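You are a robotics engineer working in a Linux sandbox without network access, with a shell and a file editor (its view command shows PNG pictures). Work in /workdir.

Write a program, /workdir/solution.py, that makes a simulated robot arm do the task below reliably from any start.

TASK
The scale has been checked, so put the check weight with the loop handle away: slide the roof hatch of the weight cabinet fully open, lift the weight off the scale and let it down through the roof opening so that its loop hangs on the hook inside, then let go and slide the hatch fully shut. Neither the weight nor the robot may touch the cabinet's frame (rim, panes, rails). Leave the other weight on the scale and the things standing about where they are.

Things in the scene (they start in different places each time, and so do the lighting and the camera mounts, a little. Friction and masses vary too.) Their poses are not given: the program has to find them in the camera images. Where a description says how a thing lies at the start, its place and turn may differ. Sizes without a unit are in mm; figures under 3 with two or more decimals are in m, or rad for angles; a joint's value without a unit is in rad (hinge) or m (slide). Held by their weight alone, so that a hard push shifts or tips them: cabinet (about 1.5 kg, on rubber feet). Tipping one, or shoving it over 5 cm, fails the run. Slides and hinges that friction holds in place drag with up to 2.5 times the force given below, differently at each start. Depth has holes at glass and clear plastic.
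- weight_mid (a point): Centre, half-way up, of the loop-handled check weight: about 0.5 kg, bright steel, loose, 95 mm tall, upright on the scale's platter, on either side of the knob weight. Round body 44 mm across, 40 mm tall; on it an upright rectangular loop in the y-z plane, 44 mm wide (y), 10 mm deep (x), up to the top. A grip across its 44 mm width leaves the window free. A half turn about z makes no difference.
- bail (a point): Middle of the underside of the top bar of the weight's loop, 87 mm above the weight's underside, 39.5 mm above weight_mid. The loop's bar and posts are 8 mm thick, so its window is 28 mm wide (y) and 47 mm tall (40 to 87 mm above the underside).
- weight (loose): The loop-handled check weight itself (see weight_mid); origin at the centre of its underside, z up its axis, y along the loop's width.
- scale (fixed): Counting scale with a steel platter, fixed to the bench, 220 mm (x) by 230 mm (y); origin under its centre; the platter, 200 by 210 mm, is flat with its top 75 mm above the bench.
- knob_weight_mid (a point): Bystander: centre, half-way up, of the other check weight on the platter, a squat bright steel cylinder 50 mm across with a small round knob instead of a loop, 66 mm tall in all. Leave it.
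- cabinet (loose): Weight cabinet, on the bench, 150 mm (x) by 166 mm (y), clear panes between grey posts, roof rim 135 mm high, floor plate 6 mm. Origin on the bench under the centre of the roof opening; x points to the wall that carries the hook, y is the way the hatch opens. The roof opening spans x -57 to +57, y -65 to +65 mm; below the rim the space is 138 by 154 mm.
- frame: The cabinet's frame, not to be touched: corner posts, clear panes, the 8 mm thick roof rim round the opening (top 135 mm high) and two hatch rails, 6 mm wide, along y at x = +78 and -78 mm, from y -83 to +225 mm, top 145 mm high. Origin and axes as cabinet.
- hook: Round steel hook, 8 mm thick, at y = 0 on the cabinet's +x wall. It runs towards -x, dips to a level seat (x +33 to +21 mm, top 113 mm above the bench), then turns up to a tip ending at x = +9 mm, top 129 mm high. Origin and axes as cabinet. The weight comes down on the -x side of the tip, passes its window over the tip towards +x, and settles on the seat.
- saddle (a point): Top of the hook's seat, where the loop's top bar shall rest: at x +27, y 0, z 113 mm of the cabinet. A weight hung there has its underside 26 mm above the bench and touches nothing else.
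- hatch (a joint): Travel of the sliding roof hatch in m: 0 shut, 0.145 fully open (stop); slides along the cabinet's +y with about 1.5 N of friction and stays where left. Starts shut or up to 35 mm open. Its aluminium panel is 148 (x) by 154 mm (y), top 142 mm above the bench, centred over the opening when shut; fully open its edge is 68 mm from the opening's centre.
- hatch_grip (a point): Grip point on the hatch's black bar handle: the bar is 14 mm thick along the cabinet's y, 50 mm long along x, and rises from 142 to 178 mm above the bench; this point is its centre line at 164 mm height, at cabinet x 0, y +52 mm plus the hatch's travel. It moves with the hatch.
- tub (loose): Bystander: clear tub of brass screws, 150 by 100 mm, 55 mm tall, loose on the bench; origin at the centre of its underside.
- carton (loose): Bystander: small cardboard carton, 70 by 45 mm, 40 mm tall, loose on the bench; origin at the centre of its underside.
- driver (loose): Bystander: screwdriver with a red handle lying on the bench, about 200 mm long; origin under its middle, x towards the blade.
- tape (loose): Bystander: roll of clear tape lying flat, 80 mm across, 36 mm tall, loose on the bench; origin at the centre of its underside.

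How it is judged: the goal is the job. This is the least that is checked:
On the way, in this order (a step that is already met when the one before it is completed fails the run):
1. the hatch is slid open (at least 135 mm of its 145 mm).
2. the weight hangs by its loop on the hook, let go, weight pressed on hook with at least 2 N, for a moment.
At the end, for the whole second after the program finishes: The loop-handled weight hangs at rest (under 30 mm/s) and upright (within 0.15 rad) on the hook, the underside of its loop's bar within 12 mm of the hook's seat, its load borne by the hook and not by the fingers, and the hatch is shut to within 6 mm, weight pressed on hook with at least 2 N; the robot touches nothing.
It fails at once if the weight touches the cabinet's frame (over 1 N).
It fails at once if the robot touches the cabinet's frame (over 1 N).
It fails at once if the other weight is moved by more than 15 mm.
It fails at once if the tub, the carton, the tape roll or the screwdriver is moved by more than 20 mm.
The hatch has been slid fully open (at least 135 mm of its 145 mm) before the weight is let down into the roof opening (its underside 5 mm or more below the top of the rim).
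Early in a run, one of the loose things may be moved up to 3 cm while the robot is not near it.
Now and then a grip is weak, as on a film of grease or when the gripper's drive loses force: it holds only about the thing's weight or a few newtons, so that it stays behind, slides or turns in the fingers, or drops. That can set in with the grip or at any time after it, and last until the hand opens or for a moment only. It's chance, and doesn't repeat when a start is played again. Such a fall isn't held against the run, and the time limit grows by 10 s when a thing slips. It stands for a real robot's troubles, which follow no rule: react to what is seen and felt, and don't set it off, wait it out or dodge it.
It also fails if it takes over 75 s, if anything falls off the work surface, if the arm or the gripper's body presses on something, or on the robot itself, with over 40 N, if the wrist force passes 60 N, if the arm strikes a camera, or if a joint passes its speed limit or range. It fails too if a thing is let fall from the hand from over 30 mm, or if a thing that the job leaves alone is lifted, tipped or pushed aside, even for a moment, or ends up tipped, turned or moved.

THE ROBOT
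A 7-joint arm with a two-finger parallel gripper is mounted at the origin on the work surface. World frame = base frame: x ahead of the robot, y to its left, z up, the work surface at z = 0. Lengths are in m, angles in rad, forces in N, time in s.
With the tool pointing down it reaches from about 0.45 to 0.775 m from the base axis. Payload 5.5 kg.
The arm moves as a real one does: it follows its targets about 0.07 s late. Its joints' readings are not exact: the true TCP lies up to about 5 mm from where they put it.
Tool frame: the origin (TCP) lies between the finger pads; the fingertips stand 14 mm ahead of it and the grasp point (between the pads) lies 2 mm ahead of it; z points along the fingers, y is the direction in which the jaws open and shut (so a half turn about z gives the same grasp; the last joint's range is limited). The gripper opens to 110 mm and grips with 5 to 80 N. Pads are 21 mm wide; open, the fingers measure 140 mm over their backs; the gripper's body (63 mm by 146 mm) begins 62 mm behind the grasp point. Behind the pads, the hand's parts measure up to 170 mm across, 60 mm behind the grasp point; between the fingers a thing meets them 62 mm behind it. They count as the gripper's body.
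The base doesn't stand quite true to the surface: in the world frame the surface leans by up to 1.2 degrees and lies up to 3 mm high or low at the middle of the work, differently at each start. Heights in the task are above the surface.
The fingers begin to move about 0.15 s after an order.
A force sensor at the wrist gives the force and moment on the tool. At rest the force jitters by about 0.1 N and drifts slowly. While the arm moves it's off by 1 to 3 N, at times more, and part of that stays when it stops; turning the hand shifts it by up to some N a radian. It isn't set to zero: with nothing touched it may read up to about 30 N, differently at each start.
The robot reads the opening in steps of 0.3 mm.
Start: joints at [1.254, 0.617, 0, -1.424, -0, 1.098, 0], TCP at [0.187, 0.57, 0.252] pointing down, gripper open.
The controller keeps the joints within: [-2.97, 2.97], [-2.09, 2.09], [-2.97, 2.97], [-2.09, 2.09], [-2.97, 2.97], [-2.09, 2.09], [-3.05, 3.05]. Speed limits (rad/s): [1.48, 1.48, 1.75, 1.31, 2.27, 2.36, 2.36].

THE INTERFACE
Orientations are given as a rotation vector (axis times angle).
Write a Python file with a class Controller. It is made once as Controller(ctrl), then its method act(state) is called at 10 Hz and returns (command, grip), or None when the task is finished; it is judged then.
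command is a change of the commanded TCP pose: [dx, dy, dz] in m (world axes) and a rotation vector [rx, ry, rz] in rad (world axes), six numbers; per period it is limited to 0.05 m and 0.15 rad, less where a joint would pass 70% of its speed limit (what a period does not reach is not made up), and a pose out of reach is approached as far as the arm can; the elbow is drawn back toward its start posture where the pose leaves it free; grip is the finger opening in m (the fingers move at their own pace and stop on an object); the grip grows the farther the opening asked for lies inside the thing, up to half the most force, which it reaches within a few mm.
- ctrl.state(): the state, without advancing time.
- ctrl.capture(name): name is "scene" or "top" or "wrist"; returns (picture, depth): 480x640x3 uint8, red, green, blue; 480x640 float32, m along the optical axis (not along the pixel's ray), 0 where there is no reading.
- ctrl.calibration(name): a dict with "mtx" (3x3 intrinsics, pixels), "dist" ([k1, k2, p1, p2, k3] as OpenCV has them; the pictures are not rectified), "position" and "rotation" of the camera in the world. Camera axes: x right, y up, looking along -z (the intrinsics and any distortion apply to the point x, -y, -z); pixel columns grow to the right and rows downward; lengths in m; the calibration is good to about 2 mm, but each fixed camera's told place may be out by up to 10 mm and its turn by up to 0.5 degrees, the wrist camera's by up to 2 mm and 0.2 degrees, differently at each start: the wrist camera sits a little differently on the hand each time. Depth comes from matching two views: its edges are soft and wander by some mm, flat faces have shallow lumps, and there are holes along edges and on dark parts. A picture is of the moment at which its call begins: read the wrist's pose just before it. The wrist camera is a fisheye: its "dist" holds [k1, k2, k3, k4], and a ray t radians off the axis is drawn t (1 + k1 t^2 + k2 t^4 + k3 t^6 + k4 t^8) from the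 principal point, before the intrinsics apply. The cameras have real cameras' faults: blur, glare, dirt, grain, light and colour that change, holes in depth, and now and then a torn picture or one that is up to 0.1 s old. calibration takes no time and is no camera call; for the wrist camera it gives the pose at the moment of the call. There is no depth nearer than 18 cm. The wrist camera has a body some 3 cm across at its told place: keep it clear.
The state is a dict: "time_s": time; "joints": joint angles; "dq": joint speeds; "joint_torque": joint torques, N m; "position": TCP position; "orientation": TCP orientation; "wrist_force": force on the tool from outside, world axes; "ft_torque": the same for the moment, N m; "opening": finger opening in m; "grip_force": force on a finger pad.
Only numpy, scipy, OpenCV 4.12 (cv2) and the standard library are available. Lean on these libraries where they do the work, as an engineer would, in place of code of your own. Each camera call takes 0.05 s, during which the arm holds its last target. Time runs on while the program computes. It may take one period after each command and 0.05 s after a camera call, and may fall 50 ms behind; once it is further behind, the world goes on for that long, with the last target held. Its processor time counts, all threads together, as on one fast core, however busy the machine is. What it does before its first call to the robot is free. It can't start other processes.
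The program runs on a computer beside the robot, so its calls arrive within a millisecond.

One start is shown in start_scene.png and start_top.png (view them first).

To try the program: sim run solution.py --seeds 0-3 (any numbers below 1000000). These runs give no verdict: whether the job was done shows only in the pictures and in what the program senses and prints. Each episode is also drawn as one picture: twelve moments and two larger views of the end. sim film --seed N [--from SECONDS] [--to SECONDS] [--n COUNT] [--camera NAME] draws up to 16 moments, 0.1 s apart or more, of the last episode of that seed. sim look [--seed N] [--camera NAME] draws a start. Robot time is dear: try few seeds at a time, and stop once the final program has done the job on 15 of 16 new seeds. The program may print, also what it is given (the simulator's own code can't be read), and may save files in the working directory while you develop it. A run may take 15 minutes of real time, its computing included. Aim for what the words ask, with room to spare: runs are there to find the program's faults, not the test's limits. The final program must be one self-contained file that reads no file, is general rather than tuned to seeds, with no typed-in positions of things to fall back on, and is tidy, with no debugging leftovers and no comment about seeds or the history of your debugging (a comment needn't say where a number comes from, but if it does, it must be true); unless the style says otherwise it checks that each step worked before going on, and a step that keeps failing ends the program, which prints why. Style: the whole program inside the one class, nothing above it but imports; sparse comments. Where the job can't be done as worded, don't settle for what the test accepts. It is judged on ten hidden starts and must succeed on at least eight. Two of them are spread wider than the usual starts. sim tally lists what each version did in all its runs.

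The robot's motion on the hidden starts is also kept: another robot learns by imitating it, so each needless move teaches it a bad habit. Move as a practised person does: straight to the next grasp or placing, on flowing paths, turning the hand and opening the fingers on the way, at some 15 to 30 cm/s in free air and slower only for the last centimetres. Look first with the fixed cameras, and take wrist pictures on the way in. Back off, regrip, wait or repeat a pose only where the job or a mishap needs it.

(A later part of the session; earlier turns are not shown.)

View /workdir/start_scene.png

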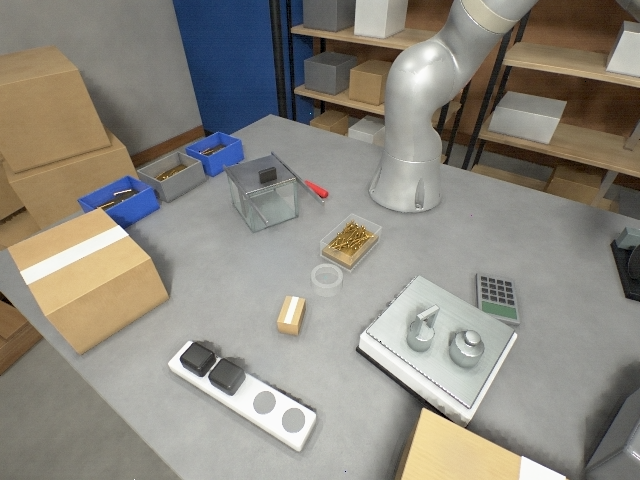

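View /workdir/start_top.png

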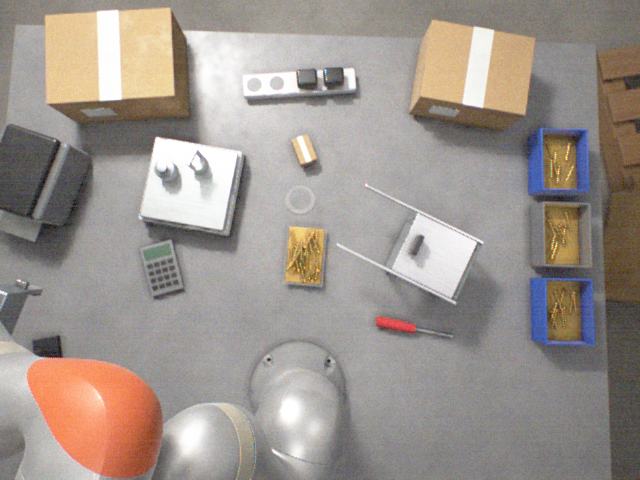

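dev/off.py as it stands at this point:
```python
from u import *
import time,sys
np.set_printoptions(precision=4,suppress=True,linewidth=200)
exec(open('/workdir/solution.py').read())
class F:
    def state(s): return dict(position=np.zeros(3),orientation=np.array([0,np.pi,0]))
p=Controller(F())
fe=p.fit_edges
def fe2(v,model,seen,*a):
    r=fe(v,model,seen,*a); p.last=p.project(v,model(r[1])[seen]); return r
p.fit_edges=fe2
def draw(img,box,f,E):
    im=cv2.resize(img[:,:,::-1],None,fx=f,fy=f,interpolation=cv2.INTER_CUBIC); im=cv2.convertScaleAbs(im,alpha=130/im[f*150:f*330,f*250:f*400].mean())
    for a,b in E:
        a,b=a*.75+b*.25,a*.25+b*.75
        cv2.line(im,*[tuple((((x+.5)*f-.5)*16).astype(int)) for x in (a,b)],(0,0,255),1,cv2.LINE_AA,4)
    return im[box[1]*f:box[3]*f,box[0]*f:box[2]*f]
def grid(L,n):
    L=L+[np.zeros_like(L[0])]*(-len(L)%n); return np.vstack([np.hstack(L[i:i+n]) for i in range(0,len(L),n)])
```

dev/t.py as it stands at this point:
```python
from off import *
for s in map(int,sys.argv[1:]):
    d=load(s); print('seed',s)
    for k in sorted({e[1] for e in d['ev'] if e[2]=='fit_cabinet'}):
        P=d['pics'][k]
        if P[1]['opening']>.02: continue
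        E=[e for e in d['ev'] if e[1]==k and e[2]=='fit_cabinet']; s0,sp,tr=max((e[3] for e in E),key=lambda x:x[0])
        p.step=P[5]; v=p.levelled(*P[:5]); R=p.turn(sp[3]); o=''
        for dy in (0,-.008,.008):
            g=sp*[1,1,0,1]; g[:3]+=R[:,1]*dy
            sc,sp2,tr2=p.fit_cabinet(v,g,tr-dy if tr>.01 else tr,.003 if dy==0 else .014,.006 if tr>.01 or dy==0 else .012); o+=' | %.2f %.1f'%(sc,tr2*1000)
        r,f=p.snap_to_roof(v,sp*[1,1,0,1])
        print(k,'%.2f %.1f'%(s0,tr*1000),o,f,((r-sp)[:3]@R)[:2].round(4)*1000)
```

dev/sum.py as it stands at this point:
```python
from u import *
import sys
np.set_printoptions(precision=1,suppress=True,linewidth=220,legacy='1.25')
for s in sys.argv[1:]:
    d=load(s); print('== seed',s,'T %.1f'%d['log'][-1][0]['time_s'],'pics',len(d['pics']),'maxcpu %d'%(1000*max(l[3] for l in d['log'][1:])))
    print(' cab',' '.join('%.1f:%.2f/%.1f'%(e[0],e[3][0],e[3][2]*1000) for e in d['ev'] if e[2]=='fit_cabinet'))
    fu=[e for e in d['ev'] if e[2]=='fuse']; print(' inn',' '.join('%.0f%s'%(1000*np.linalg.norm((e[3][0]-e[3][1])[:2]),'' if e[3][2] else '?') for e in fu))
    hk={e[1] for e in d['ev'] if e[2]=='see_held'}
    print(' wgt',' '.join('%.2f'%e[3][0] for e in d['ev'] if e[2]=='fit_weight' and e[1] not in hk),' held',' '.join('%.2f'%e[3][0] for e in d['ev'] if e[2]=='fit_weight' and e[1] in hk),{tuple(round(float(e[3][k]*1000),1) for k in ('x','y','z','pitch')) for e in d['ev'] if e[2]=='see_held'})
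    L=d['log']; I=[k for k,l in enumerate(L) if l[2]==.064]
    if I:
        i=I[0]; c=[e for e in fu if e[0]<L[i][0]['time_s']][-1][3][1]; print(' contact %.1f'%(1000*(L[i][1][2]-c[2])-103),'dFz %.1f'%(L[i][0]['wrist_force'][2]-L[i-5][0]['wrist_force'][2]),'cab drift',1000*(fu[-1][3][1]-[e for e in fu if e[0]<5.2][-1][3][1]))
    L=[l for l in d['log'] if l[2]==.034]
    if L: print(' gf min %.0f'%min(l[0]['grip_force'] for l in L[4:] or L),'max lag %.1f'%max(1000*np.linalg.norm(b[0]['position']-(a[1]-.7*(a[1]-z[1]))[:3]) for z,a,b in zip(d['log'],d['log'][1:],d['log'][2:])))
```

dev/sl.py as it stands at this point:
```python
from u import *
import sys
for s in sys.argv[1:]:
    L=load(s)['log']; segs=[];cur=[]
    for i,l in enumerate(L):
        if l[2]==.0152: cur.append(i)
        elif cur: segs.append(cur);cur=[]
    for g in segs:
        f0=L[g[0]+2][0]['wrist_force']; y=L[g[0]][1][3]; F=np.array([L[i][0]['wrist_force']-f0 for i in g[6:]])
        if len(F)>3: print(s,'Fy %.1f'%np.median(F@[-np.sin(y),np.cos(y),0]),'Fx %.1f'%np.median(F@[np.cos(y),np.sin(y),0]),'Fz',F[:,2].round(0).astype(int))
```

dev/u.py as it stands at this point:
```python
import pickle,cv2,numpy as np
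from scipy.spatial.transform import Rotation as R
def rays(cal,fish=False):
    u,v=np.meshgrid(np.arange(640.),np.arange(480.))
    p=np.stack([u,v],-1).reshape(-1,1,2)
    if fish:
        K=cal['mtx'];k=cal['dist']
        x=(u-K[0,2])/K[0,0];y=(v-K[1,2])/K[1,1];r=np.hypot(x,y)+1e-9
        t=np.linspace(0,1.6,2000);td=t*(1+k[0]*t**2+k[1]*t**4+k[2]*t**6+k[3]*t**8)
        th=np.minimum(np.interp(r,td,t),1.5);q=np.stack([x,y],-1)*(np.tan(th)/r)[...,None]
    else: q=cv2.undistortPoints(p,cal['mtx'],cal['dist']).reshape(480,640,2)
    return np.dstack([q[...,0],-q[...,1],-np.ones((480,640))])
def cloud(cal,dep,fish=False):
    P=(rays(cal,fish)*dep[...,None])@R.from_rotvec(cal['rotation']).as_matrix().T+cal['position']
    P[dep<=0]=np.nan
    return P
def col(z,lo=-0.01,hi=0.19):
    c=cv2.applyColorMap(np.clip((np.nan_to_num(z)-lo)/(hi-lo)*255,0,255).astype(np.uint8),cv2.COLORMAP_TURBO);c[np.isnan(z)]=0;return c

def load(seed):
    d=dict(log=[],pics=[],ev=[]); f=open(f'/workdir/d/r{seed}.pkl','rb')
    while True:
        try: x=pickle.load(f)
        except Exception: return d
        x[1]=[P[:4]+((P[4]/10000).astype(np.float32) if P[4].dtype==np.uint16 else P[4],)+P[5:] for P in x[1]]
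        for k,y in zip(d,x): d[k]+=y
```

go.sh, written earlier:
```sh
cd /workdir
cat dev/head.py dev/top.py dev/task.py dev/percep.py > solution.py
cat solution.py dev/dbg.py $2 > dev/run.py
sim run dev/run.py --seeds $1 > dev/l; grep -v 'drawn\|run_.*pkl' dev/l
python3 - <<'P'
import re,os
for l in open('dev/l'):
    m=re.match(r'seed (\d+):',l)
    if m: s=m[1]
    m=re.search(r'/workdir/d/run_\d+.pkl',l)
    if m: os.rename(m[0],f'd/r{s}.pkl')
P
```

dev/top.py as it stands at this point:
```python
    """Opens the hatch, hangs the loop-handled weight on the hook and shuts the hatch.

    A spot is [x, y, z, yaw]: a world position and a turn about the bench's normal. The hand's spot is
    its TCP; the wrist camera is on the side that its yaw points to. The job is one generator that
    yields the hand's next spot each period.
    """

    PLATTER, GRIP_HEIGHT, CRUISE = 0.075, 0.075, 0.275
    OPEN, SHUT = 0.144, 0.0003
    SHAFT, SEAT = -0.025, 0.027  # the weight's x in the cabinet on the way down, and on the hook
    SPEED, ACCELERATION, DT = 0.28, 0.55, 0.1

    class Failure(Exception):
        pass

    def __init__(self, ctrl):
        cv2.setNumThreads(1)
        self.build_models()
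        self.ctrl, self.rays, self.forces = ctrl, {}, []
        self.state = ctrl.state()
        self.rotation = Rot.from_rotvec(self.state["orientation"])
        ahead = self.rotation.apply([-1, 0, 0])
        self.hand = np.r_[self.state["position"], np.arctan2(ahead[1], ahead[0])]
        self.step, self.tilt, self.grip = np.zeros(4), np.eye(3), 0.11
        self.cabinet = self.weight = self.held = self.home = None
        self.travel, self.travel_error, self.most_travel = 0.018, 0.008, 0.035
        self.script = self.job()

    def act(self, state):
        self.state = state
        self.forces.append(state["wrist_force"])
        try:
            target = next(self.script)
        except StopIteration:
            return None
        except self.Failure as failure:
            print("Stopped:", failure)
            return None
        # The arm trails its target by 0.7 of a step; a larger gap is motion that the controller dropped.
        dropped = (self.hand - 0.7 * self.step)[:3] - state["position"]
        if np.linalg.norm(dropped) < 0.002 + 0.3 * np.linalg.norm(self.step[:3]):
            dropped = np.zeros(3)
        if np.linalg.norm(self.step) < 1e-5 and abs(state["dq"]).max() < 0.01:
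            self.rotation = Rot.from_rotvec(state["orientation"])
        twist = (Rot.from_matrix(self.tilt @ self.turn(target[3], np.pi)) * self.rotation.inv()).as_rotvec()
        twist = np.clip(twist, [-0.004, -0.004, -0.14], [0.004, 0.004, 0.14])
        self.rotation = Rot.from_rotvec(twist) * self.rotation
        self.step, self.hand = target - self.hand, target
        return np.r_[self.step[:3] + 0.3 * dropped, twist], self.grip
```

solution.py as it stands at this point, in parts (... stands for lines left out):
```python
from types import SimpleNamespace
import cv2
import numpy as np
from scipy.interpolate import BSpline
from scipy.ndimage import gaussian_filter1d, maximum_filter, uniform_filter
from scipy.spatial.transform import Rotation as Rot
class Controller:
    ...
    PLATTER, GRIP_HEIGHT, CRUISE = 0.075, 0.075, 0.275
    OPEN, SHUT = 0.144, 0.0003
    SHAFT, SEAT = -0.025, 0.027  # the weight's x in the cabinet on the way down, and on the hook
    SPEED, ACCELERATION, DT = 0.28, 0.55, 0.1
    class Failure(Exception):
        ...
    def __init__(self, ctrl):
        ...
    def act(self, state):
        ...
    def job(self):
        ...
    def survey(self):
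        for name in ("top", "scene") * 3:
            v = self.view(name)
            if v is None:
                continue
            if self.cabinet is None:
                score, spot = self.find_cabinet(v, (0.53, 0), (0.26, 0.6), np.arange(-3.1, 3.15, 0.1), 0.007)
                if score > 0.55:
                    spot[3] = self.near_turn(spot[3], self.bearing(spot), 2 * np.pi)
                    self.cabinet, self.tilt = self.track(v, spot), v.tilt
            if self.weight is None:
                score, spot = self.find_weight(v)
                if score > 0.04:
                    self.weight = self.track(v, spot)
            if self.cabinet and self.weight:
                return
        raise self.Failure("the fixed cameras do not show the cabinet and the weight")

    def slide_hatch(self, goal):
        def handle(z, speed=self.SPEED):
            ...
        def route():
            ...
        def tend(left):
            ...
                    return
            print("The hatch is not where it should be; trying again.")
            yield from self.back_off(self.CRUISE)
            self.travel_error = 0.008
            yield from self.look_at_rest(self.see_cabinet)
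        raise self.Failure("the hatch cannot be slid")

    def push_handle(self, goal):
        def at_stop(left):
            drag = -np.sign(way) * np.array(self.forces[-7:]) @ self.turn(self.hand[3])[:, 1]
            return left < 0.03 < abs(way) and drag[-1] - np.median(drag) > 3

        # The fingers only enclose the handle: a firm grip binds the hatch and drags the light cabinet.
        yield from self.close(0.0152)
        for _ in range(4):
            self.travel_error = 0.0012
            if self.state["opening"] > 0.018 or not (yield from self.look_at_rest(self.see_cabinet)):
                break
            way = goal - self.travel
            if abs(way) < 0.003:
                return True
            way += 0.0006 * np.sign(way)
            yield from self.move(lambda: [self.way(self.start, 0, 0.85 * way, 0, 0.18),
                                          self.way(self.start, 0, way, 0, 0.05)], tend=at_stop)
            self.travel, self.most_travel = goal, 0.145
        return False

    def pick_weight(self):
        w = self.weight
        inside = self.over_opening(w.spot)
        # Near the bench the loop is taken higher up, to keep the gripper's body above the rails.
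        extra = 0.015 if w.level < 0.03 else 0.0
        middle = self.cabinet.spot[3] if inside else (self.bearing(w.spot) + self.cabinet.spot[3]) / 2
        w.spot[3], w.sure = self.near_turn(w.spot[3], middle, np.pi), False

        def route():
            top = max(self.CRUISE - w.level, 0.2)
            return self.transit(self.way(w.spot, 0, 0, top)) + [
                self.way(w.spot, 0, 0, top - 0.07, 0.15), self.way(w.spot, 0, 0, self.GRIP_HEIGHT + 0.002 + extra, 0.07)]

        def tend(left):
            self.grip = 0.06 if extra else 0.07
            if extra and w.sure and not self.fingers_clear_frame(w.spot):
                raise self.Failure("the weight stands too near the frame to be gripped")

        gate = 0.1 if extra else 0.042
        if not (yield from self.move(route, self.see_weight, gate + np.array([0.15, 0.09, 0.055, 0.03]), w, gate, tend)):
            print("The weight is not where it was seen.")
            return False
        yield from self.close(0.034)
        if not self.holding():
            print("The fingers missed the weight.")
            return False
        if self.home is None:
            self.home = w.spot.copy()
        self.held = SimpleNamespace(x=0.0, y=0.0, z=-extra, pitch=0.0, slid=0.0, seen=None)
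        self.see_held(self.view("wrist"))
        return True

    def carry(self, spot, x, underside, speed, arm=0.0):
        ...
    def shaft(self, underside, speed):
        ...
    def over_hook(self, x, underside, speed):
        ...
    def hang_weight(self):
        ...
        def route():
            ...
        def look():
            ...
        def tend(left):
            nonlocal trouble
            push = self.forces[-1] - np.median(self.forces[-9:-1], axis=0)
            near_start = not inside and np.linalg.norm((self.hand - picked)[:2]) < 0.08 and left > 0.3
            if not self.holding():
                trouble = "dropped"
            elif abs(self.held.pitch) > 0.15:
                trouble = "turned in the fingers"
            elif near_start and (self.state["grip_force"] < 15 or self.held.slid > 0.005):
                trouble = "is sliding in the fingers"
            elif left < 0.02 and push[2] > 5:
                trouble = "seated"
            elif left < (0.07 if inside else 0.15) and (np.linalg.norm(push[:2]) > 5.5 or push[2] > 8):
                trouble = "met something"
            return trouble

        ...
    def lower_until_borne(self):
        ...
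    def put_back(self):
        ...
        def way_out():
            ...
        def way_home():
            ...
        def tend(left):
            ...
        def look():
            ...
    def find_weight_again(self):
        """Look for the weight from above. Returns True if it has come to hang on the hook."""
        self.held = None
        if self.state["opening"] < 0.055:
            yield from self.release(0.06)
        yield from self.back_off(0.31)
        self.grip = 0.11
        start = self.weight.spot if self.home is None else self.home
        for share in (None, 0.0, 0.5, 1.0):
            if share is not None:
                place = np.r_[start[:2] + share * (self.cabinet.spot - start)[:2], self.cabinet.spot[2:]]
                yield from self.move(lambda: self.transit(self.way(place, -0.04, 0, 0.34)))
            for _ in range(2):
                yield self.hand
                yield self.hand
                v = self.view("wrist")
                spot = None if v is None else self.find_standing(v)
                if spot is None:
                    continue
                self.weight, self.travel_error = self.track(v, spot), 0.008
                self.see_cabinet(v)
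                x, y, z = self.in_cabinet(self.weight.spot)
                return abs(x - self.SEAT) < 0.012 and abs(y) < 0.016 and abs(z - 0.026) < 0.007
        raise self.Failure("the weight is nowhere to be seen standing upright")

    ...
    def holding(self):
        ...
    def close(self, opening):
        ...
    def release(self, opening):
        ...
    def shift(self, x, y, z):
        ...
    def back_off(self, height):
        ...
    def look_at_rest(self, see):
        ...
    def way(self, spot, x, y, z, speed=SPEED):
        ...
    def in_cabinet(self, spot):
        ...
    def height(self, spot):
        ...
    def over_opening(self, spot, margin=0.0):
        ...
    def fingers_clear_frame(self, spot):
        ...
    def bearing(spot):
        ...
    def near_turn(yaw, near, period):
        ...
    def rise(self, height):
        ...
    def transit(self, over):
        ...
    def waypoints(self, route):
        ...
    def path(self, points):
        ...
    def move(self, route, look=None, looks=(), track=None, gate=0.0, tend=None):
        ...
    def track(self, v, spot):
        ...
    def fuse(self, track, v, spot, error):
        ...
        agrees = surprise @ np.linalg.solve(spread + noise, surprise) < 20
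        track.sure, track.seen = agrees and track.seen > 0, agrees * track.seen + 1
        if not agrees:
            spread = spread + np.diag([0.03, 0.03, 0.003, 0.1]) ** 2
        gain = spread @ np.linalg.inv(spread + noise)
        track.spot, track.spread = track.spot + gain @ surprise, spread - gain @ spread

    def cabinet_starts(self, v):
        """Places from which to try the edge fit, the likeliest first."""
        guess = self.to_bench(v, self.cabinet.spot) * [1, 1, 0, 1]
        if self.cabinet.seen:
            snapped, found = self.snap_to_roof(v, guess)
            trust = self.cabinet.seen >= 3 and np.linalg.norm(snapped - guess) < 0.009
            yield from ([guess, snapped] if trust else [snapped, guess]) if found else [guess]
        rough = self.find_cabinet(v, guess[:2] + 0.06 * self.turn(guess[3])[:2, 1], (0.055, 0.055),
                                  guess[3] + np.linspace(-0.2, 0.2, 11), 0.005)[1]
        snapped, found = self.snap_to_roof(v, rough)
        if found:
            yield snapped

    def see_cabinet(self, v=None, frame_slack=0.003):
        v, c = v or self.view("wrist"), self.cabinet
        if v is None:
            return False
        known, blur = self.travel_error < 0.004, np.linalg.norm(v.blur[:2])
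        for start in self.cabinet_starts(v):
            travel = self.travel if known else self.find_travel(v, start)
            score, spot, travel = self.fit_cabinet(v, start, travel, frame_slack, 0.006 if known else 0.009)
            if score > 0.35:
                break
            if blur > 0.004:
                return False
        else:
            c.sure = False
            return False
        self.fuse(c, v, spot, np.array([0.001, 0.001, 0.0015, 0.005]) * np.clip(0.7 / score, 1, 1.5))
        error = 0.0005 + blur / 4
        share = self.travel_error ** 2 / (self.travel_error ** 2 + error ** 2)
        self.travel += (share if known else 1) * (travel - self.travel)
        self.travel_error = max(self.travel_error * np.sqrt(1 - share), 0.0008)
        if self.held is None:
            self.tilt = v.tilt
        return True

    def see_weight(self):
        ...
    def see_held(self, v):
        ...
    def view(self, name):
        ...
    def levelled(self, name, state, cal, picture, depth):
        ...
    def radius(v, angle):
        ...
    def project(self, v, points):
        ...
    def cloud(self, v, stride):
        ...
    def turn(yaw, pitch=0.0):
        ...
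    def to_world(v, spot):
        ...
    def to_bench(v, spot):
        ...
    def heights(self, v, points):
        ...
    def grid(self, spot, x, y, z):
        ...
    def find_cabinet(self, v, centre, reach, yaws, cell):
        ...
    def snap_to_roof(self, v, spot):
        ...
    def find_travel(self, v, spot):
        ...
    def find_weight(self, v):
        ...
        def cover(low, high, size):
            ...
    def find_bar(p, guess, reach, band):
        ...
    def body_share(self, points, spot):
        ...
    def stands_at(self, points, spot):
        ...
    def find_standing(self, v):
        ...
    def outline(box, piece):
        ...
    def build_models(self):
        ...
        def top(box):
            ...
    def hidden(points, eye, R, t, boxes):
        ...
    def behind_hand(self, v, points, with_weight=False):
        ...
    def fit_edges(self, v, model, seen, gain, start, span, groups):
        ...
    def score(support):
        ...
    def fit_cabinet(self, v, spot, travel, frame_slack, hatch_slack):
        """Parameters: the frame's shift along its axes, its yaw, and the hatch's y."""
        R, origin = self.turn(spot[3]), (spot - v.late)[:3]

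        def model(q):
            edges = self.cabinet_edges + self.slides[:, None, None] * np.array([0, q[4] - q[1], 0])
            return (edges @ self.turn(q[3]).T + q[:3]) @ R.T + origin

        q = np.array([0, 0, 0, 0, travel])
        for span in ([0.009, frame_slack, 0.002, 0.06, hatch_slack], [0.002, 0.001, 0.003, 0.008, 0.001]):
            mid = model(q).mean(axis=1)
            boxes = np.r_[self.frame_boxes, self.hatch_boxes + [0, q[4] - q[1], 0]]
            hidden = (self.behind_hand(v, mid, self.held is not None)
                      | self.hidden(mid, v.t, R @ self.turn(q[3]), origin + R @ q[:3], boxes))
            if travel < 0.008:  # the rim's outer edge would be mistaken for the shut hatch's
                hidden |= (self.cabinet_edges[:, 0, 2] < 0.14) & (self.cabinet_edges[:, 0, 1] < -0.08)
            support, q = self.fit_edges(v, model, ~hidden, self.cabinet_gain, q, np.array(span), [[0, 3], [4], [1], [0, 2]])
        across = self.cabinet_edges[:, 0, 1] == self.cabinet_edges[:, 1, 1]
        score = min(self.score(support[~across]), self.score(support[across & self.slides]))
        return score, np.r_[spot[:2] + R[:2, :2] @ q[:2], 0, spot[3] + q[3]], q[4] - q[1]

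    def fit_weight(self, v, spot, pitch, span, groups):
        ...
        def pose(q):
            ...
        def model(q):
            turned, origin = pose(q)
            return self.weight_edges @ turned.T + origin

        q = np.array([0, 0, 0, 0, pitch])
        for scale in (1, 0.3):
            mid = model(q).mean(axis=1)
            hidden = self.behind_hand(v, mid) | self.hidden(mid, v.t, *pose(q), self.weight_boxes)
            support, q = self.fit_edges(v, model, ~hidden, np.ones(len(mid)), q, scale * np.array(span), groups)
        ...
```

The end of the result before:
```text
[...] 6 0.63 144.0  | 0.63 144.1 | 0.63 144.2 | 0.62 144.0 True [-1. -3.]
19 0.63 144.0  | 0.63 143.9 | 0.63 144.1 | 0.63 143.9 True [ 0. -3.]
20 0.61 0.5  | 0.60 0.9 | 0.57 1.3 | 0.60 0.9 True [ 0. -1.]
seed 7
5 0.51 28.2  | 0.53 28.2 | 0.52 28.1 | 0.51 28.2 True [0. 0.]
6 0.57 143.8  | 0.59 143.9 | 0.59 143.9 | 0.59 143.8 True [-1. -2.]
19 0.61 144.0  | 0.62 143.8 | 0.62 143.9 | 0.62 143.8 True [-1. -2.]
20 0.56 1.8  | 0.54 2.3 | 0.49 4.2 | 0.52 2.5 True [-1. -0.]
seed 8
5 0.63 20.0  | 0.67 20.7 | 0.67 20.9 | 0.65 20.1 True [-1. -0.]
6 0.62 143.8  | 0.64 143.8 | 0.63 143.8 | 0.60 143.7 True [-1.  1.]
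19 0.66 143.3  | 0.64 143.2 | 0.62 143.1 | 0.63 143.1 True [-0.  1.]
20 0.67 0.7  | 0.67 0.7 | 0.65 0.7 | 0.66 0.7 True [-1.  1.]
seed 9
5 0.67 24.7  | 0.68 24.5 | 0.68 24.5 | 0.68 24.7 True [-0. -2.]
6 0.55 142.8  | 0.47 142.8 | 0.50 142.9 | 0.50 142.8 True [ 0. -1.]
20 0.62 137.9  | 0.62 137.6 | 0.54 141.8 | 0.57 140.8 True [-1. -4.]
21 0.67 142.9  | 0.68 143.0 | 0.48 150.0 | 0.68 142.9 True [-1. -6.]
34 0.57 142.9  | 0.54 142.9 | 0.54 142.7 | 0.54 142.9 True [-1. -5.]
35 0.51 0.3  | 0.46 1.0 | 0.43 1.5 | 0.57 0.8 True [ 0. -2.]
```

```bash
cd /workdir; cat > dev/t2.py <<'E'
from off import *
d=load(9);k=6;P=d['pics'][k];p.step=P[5]; v=p.levelled(*P[:5])
_,sp,tr=[e[3] for e in d['ev'] if e[1]==k and e[2]=='fit_cabinet'][0]
f0=p.fit_edges
def f(v,m,seen,g,st,*a):
    r=f0(v,m,seen,g,st,*a); E=p.cabinet_edges; c=(E[:,0,1]==E[:,1,1])&~np.isnan(r[0]); print(r[1]*1000); print([(int(E[i,0,0]*1000),int(E[i,0,1]*1000),round(float(r[0][i]),1)) for i in np.where(c)[0]]); return r
p.fit_edges=f
print(p.fit_cabinet(v,sp,tr,.014,.006)); a=draw(P[3],(240,140,640,370),4,p.last)
g=sp.copy(); g[:3]+=p.turn(sp[3])[:,1]*.005
print(p.fit_cabinet(v,g,tr-.005,.001,.006)); b=draw(P[3],(240,140,640,370),4,p.last)
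cv2.imwrite('pics/a.png',np.vstack([a,b]))
E
python3 dev/t2.py
```

View /workdir/pics/a.png

```text
[  0.     0.     0.     0.   142.85]
[(75, -83, 1.0), (75, 225, 0.0), (-57, -65, 0.3), (-38, -65, 0.2), (-19, -65, 0.4), (0, -65, 0.4), (18, -65, 0.5), (38, -65, 0.6), (-75, -83, 0.7), (-53, -83, 0.8), (-32, -83, 0.8), (-10, -83, 0.7), (10, -83, 0.6), (32, -83, 0.5), (53, -83, 0.4), (-31, -77, 0.4), (-10, -77, 0.5), (10, -77, 0.5), (31, -77, 0.5), (52, -77, 0.4), (10, 77, 0.6), (31, 77, 0.8), (52, 77, 0.4), (8, 45, -0.3), (-8, 59, 0.8), (8, 59, 0.9)]
[  0.    -0.     0.     0.   142.85]
[(75, -83, 1.0), (75, 225, 0.0), (-57, -65, 0.3), (-38, -65, 0.2), (-19, -65, 0.4), (0, -65, 0.4), (18, -65, 0.5), (38, -65, 0.6), (-75, -83, 0.7), (-53, -83, 0.8), (-32, -83, 0.8), (-10, -83, 0.7), (10, -83, 0.6), (32, -83, 0.5), (53, -83, 0.4), (-31, -77, 0.4), (-10, -77, 0.5), (10, -77, 0.5), (31, -77, 0.5), (52, -77, 0.4), (10, 77, 0.6), (31, 77, 0.8), (52, 77, 0.4), (8, 45, -0.3), (-8, 59, 0.8), (8, 59, 0.9)]
(np.float64(0.4664691388607025), array([ 0.6448, -0.2272,  0.    , -0.3817]), np.float64(0.14284999999999998))
[  0.       0.5      2.1333   0.     138.05  ]
[(75, -83, 0.9), (75, 225, 1.0), (-57, -65, 0.6), (-38, -65, 0.5), (-19, -65, 0.5), (0, -65, 0.5), (18, -65, 0.6), (38, -65, 0.6), (-75, -83, 0.6), (-53, -83, 0.6), (-32, -83, 0.6), (-10, -83, 0.6), (10, -83, 0.5), (32, -83, 0.3), (53, -83, 0.4), (-31, -77, 0.7), (-10, -77, 0.9), (10, -77, 0.9), (31, -77, 1.0), (52, -77, 0.9), (10, 77, 1.0), (31, 77, 0.9), (52, 77, 0.2), (8, 45, -0.2), (-8, 59, 0.9), (8, 59, 0.9)]
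[  0.       0.5      2.1333   0.     138.3167]
[(75, -83, 0.9), (75, 225, 1.0), (-57, -65, 0.6), (-38, -65, 0.5), (-19, -65, 0.6), (0, -65, 0.5), (18, -65, 0.6), (38, -65, 0.6), (-75, -83, 0.6), (-53, -83, 0.7), (-32, -83, 0.6), (-10, -83, 0.6), (10, -83, 0.6), (32, -83, 0.3), (53, -83, 0.4), (-31, -77, 0.7), (-10, -77, 0.9), (10, -77, 0.9), (31, -77, 1.0), (52, -77, 0.9), (10, 77, 1.0), (31, 77, 0.7), (52, 77, 0.4), (8, 45, -0.1), (-8, 59, 0.9), (8, 59, 0.9)]
(np.float64(0.6688347648994154), array([ 0.6469, -0.2221,  0.    , -0.3817]), np.float64(0.13781666666666664))
```

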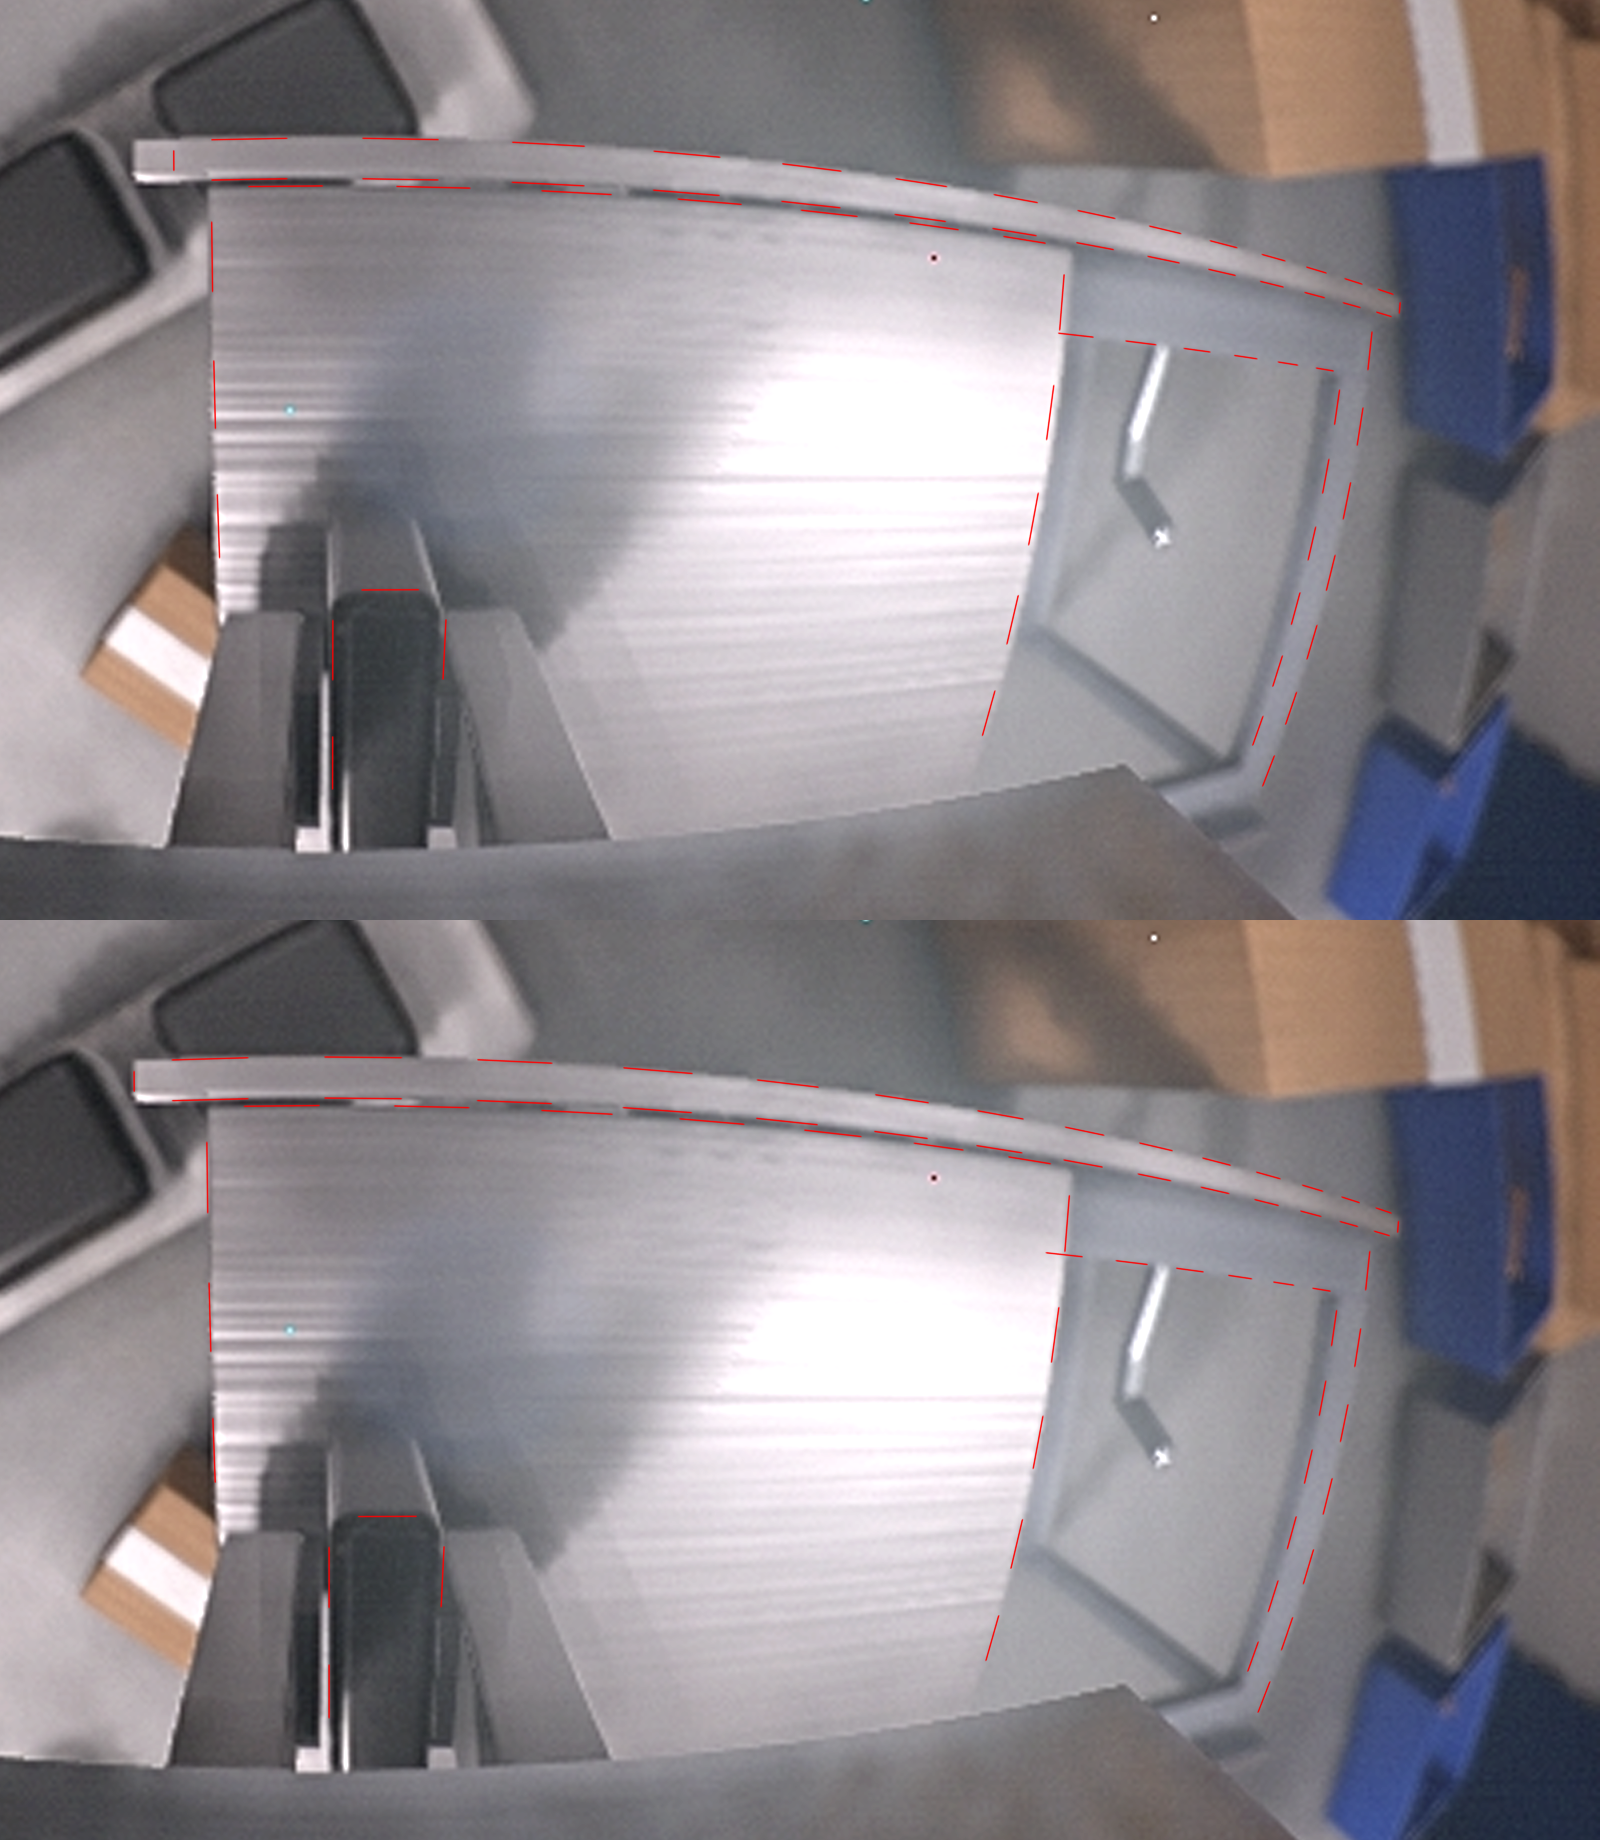

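```bash
cd /workdir; python3 - <<'E'
s=open('/workdir/dev/percep.py').read()
s=s.replace("[[0, 3], [4], [1], [0, 2]]","\n                                        [[0, 3], [2, 4], [1, 2], [0, 2]]").replace("np.array(span), \n","np.array(span),\n").replace("frame_slack, 0.002, 0.06","frame_slack, 0.003, 0.06")
open('/workdir/dev/percep.py','w').write(s)
s=open('/workdir/dev/task.py').read()
a=s.index("    def push_handle"); b=s.index("    def pick_weight")
s=s[:a]+'''    def push_handle(self, goal):
        def route():
            return [self.way(self.start, 0, 0.85 * way, 0, 0.18), self.way(self.start, 0, way, 0, 0.05)]

        def at_stop(left):
            drag = -np.sign(way) * np.array(self.forces[-7:]) @ self.turn(self.hand[3])[:, 1]
            return left < 0.03 < abs(way) and drag[-1] - np.median(drag) > 3

        # The fingers only enclose the handle, and the hand gives way up and down: a firm grip or a
        # lifting pad takes the light cabinet's weight off its feet, and it is dragged along.
        yield from self.close(0.0152)
        if self.state["opening"] > 0.018:
            return False
        unloaded = np.mean(self.forces[-3:], axis=0)[2]
        self.travel_error = 0.0012
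        self.see_cabinet()
        for _ in range(4):
            way, sink = goal - self.travel, 0.0
            way += 0.0006 * np.sign(way)
            for spot in self.move(route, tend=at_stop):
                sink = np.clip(sink + 0.00008 * (0.5 + unloaded - self.forces[-1][2]), -0.002, 0.003)
                yield spot - [0, 0, sink, 0]
            self.travel, self.travel_error, self.most_travel = goal, 0.003, 0.145
            along = np.r_[self.turn(self.hand[3])[:, 1], 0]
            self.cabinet.spread += 0.003 ** 2 * np.outer(along, along)
            if not (yield from self.look_at_rest(lambda: self.see_cabinet(frame_slack=0.012))):
                return False
            if (goal - self.travel) * np.sign(goal - 0.07) < 0.003:
                return True
        return False

'''+s[b:]
a=s.index("    def cabinet_starts"); b=s.index("        self.fuse(c, v, spot")
s=s[:a]+'''    def cabinet_starts(self, v):
        """Places from which to try the edge fit, the likeliest first, and whether depth bears them out."""
        guess = self.to_bench(v, self.cabinet.spot) * [1, 1, 0, 1]
        if self.cabinet.seen:
            snapped, found = self.snap_to_roof(v, guess)
            agrees = found and np.linalg.norm(snapped - guess) < 0.009
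            if agrees:
                yield guess if self.cabinet.seen >= 3 else snapped, True
            else:
                yield from [(snapped, False), (guess, False)][not found:]
        rough = self.find_cabinet(v, guess[:2] + 0.06 * self.turn(guess[3])[:2, 1], (0.055, 0.055),
                                  guess[3] + np.linspace(-0.2, 0.2, 11), 0.005)[1]
        snapped, found = self.snap_to_roof(v, rough)
        if found:
            yield snapped, False

    def see_cabinet(self, v=None, frame_slack=0.003):
        v, c = v or self.view("wrist"), self.cabinet
        if v is None:
            return False
        known, blur = self.travel_error < 0.004, np.linalg.norm(v.blur[:2])
        for start, borne_out in self.cabinet_starts(v):
            travel = self.travel if known else self.find_travel(v, start)
            score, spot, travel = self.fit_cabinet(v, start, travel, frame_slack, 0.006 if known else 0.009)
            if score > (0.25 if borne_out else 0.36):
                break
            if blur > 0.004:
                return False
        else:
            c.sure = False
            return False
'''+s[b:]
s=s.replace("np.clip(0.7 / score, 1, 1.5)","np.clip(0.65 / score, 1, 2)")
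s=s.replace("""            elif abs(self.held.pitch) > 0.15:""","""            elif self.travel < 0.137 and not inside:
                trouble = "must wait for the hatch to be opened further"
            elif abs(self.held.pitch) > 0.15:""")
s=s.replace("""                self.weight, self.travel_error = self.track(v, spot), 0.008
                self.see_cabinet(v)
""","""                self.weight = self.track(v, spot)
                if self.over_opening(self.hand, 0.2):
                    self.travel_error = 0.008
                    self.see_cabinet(v)
""")
open('/workdir/dev/task.py','w').write(s)
E
cat dev/head.py dev/top.py dev/task.py dev/percep.py > solution.py; python3 dev/t.py 1 4 9 7;  bash dev/go.sh 4,9,10,11; python3 dev/sum.py 4 9 10 11; python3 dev/sl.py 4 9 10 11
```

```text
seed 1
5 0.49 13.8  | 0.53 14.8 | 0.53 14.9 | 0.65 16.1 True [-1.  0.]
6 0.70 144.9  | 0.70 144.7 | 0.69 144.8 | 0.47 141.1 True [-1.  2.]
15 0.49 142.6  | 0.69 144.4 | 0.69 144.6 | 0.46 140.2 True [-1. -1.]
16 0.34 2.9  | 0.41 3.1 | 0.42 3.3 | 0.68 4.2 True [ 0. -2.]
17 0.43 0.2  | 0.39 3.5 | 0.64 3.9 | 0.65 3.7 True [-1. -5.]
seed 4
5 0.28 32.8  | 0.32 32.5 | 0.30 32.5 | 0.30 32.6 True [-1. -1.]
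6 0.28 32.8  | 0.31 32.7 | 0.31 32.6 | 0.31 32.8 True [-1. -1.]
7 0.27 32.8  | 0.31 32.5 | 0.31 32.5 | 0.31 32.8 True [-1. -2.]
13 0.26 32.4  | 0.31 32.4 | 0.31 32.3 | 0.31 32.4 True [ 0. -1.]
14 0.27 32.3  | 0.30 32.4 | 0.30 32.3 | 0.30 32.3 True [-0. -2.]
15 0.26 32.5  | 0.30 32.5 | 0.30 32.3 | 0.30 32.1 True [-0. -2.]
21 0.27 32.6  | 0.31 32.5 | 0.31 32.5 | 0.31 32.6 True [-1. -1.]
22 0.28 32.4  | 0.32 32.4 | 0.31 32.5 | 0.32 32.4 True [-1. -2.]
23 0.27 32.5  | 0.31 32.2 | 0.31 32.4 | 0.31 32.5 True [-1. -1.]
seed 9
5 0.67 24.7  | 0.68 24.3 | 0.68 24.4 | 0.68 24.5 True [-0. -2.]
6 0.55 142.8  | 0.47 142.8 | 0.67 137.6 | 0.67 137.9 True [ 0. -1.]
20 0.62 137.9  | 0.61 137.7 | 0.43 142.1 | 0.61 137.5 True [-1. -4.]
21 0.67 142.9  | 0.68 143.0 | 0.68 142.9 | 0.68 142.9 True [-1. -6.]
34 0.57 142.9  | 0.54 142.9 | 0.54 142.6 | 0.54 142.9 True [-1. -5.]
35 0.51 0.3  | 0.46 1.1 | 0.51 0.1 | 0.56 1.2 True [ 0. -2.]
seed 7
5 0.51 28.2  | 0.53 28.3 | 0.52 28.1 | 0.52 28.0 True [0. 0.]
6 0.57 143.8  | 0.59 143.9 | 0.59 143.9 | 0.59 143.8 True [-1. -2.]
19 0.61 144.0  | 0.62 143.9 | 0.62 143.9 | 0.62 143.8 True [-1. -2.]
20 0.56 1.8  | 0.67 2.1 | 0.66 2.0 | 0.53 2.1 True [-1. -0.]
seed 4: ran (22.05 s)
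  peaks (forces smoothed over 0.04 s; joint_speed as a share of its limit): {'wrist_N': 9.36, 'joint_speed': 0.54}
  printed:
seed 9: ran (22.85 s)
  peaks (forces smoothed over 0.04 s; joint_speed as a share of its limit): {'wrist_N': 9.72, 'joint_speed': 0.65}
  printed:
seed 10: ran (22.55 s)
  peaks (forces smoothed over 0.04 s; joint_speed as a share of its limit): {'wrist_N': 9.67, 'joint_speed': 0.7}
  printed:
seed 11: ran (23.15 s)
  peaks (forces smoothed over 0.04 s; joint_speed as a share of its limit): {'wrist_N': 13.68, 'joint_speed': 0.44}
  printed:
4 run
== seed 4 T 20.6 pics 23 maxcpu 89
 cab 3.0:0.33/33.8 3.4:0.71/32.6 3.6:0.63/32.6 4.3:0.54/32.5 4.8:0.30/32.6 6.0:0.61/144.9 12.2:0.55/143.4 12.4:0.61/144.7 12.7:0.64/143.8 17.1:0.47/143.2 18.4:0.63/144.7 19.8:0.53/-2.0
 inn 0? 1 0 0 0 0? 0 0 1 0 0 3 0 0
 wgt 0.09 0.30 0.36 0.47  held 0.43 0.60 0.74 0.75 0.65 0.50 0.48 {(-0.7, 0.5, -0.0, 0.0)}
 contact -0.6 dFz 11.3 cab drift [-1.2  1.6 -0.2 -1.7]
 gf min 40 max lag 1.7
== seed 9 T 21.4 pics 23 maxcpu 110
 cab 3.2:0.36/25.0 3.6:0.47/24.4 3.9:0.74/24.4 4.4:0.71/24.9 5.0:0.73/24.0 6.3:0.70/143.9 12.9:0.60/143.2 13.2:0.69/143.4 13.4:0.70/144.1 17.9:0.50/143.2 19.2:0.67/143.9 20.6:0.51/0.5
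 inn 0? 0 0 0 0 0 0? 2 1 0 3 1 0 4 1 0
 wgt 0.28 0.66 0.64 0.67  held 0.60 0.62 0.59 0.53 0.53 0.42 0.38 0.36 0.32 {(1.0, -0.1, -0.0, 0.0)}
 contact -0.5 dFz 7.1 cab drift [-0.1  0.6  0.  -3.4]
 gf min 40 max lag 2.9
== seed 10 T 21.1 pics 23 maxcpu 104
 cab 3.4:0.53/25.9 3.7:0.35/26.6 4.0:0.77/26.0 4.6:0.68/25.4 5.2:0.58/25.7 6.5:0.67/144.9 12.8:0.57/144.9 13.0:0.69/144.0 13.2:0.70/144.2 17.6:0.52/143.6 18.9:0.68/145.0 20.3:0.58/2.0
 inn 3? 0 0 0 0 0 2? 0 1 1 2 0 0 3 0 0
 wgt 0.43 0.45 0.52 0.52  held 0.44 0.53 0.59 0.56 0.59 0.51 0.46 {(1.2, 2.0, -0.0, 0.0)}
 contact 0.0 dFz 5.2 cab drift [-0.   0.5 -0.2 -3. ]
 gf min 40 max lag 2.1
== seed 11 T 21.8 pics 23 maxcpu 98
 cab 3.2:0.58/20.9 3.6:0.63/18.5 3.9:0.58/18.0 4.5:0.69/18.1 5.2:0.61/17.2 6.4:0.60/144.1 13.2:0.33/144.2 13.4:0.62/143.7 13.7:0.63/143.9 18.2:0.43/143.7 19.6:0.58/143.9 20.9:0.59/-0.3
 inn 3? 0 0 0 0 1 2? 1 0 0 3 1 0 2 0 0
 wgt 0.38 0.22 0.46 0.49  held 0.55 0.54 0.61 0.62 0.61 0.59 0.53 {(0.1, 0.3, -0.0, 0.0)}
 contact -0.8 dFz 12.1 cab drift [-0.5  0.4 -0.  -1. ]
 gf min 40 max lag 1.8
4 Fy -3.8 Fx -1.4 Fz [-1 -1 -1  0 -1 -1  0  1 -1 -1]
4 Fy 3.7 Fx 1.6 Fz [ 2  2  0  1  1  0  1  3  1 -1  1  1]
9 Fy -4.0 Fx -1.5 Fz [ 1  0  0  0  0 -1 -1 -1  0 -1 -1]
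9 Fy 3.5 Fx 1.9 Fz [0 0 1 1 1 1 1 0 1 1 1 1]
10 Fy -3.4 Fx -1.9 Fz [ 0  0  0 -2 -2 -1  0 -1 -2 -1 -1]
10 Fy 3.1 Fx 2.1 Fz [ 0 -1  1  2  0 -1  1  1  0  1  0  1]
11 Fy -2.9 Fx -2.4 Fz [-1  1  1  1 -1  0  1  0  0  1  1]
11 Fy 3.0 Fx 2.0 Fz [1 1 1 1 0 2 1 1 1 0 1 1]
```

```bash
cd /workdir; python3 - <<'E'
import sys; sys.path.insert(0,'dev')
from u import *
lim=np.array([1.48,1.48,1.75,1.31,2.27,2.36,2.36])
for s in (4,9,10,11,5,6):
    L=load(s)['log']; q=np.array([l[0]['dq'] for l in L])/lim; i,j=np.unravel_index(abs(q).argmax(),q.shape); print(s,abs(q).max(0).round(2),L[i][0]['time_s'],j,L[i][1].round(2))
s=open('dev/task.py').read()
s=s.replace("""axis=0)[2]
        self.travel_error = 0.0012""","""axis=0) + [0, 0, 0.5]
        along = self.turn(self.hand[3])[:, 1]
        self.travel_error = 0.0012""").replace("way, sink = goal - self.travel, 0.0","way, give = goal - self.travel, np.zeros(3)").replace("""                sink = np.clip(sink + 0.00008 * (0.5 + unloaded - self.forces[-1][2]), -0.002, 0.003)
                yield spot - [0, 0, sink, 0]
""","""                push = self.forces[-1] - unloaded
                give = np.clip(give + 0.00008 * (push - along * (push @ along)), -0.003, 0.003)
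                yield spot + np.r_[give, 0]
""").replace("""            along = np.r_[self.turn(self.hand[3])[:, 1], 0]
            self.cabinet.spread +=""","            self.cabinet.spread[:3, :3] +=").replace("np.array(self.forces[-7:]) @ self.turn(self.hand[3])[:, 1]","np.array(self.forces[-7:]) @ along").replace("gives way up and down: a firm grip or a","gives way across the slide: a firm grip or a").replace("goal - 0.07) < 0.003:","goal - 0.07) < 0.0035:")
open('dev/task.py','w').write(s)
E
sed -i 's/0.144, 0.0003/0.144, 0.0/' dev/top.py
cat > dev/mkinj.py <<'E'
import sys
from u import *
m={}
for a in sys.argv[1:]:
    s,c=a.split(':'); m[round(float(load(s)['log'][0][0]['wrist_force'][0]),2)]=c
open('/workdir/dev/inj.py','w').write('''
_D=Controller
class Controller(_D):
    n_inj=0
    def act(s,st):
        if not s.log:
            M=%r; s.cond=M[min(M,key=lambda k:abs(k-st['wrist_force'][0]))]
        r=super().act(st)
        if r and s.held is not None and s.n_inj<2:
            x,y,z=s.in_cabinet(s.hand)*1000
            if s.n_inj or eval(s.cond):
                if not s.n_inj: print('INJECT',s.cond,'t',st['time_s'],round(x),round(y),round(z))
                s.n_inj+=1; return r[0],0.0455
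        return r
'''%m)
E
python3 dev/mkinj.py '4:z>185' '9:y<330' '10:y<170' '11:abs(y)<20>z-200' '5:y<255' '6:y<75'; bash dev/go.sh 4,9,10,11,5,6 dev/inj.py; grep drawn dev/l
```

```text
4 [0.36 0.31 0.08 0.54 0.03 0.23 0.51] 16.8 3 [ 0.55 -0.13  0.23  0.39]
9 [0.34 0.34 0.1  0.61 0.07 0.19 0.41] 3.4 3 [ 0.67 -0.15  0.26 -0.35]
10 [0.34 0.36 0.11 0.7  0.05 0.2  0.68] 3.6 3 [ 0.62 -0.24  0.26 -0.49]
11 [0.38 0.27 0.16 0.41 0.07 0.22 0.26] 0.65 3 [0.25 0.46 0.26 1.04]
5 [0.32 0.3  0.1  0.56 0.04 0.19 0.49] 3.1 3 [ 0.65 -0.06  0.26 -0.2 ]
6 [0.33 0.37 0.12 0.6  0.06 0.18 0.18] 3.4 3 [ 0.62 -0.17  0.25 -0.21]
seed 4: ran (26.05 s)
  peaks (forces smoothed over 0.04 s; joint_speed as a share of its limit): {'wrist_N': 16.12, 'joint_speed': 0.54}
  printed:
    INJECT z>185 t 9.9 4 472 196
    The weight is sliding in the fingers.
seed 9: ran (20.55 s)
  peaks (forces smoothed over 0.04 s; joint_speed as a share of its limit): {'wrist_N': 7.28, 'joint_speed': 0.65}
  printed:
    INJECT y<330 t 11.55 -247 321 287
    The weight dropped.
    Stopped: the weight is nowhere to be seen standing upright
seed 10: ran (20.55 s)
  peaks (forces smoothed over 0.04 s; joint_speed as a share of its limit): {'wrist_N': 6.99, 'joint_speed': 0.7}
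  printed:
    INJECT y<170 t 11.95 -147 156 287
    The weight dropped.
    Stopped: the weight is nowhere to be seen standing upright
seed 11: ran (27.65 s)
  peaks (forces smoothed over 0.04 s; joint_speed as a share of its limit): {'wrist_N': 9.7, 'joint_speed': 0.45}
  printed:
    INJECT abs(y)<20>z-200 t 13.8 -25 0 206
    The weight dropped.
seed 5: ran (26.15 s)
  peaks (forces smoothed over 0.04 s; joint_speed as a share of its limit): {'wrist_N': 11.19, 'joint_speed': 0.6}
  printed:
    INJECT y<255 t 11.0 -135 242 287
    The weight is sliding in the fingers.
seed 6: ran (21.6 s)
  peaks (forces smoothed over 0.04 s; joint_speed as a share of its limit): {'wrist_N': 7.37, 'joint_speed': 0.6}
  printed:
    INJECT y<75 t 12.15 -40 51 287
    The weight dropped.
    Stopped: the weight is nowhere to be seen standing upright
6 run
seed 4 drawn, picture: /workdir/pics/film_41_4.png
seed 5 drawn, picture: /workdir/pics/film_41_5.png
seed 6 drawn, picture: /workdir/pics/film_41_6.png
seed 9 drawn, picture: /workdir/pics/film_41_9.png
seed 10 drawn, picture: /workdir/pics/film_41_10.png
seed 11 drawn, picture: /workdir/pics/film_41_11.png
```

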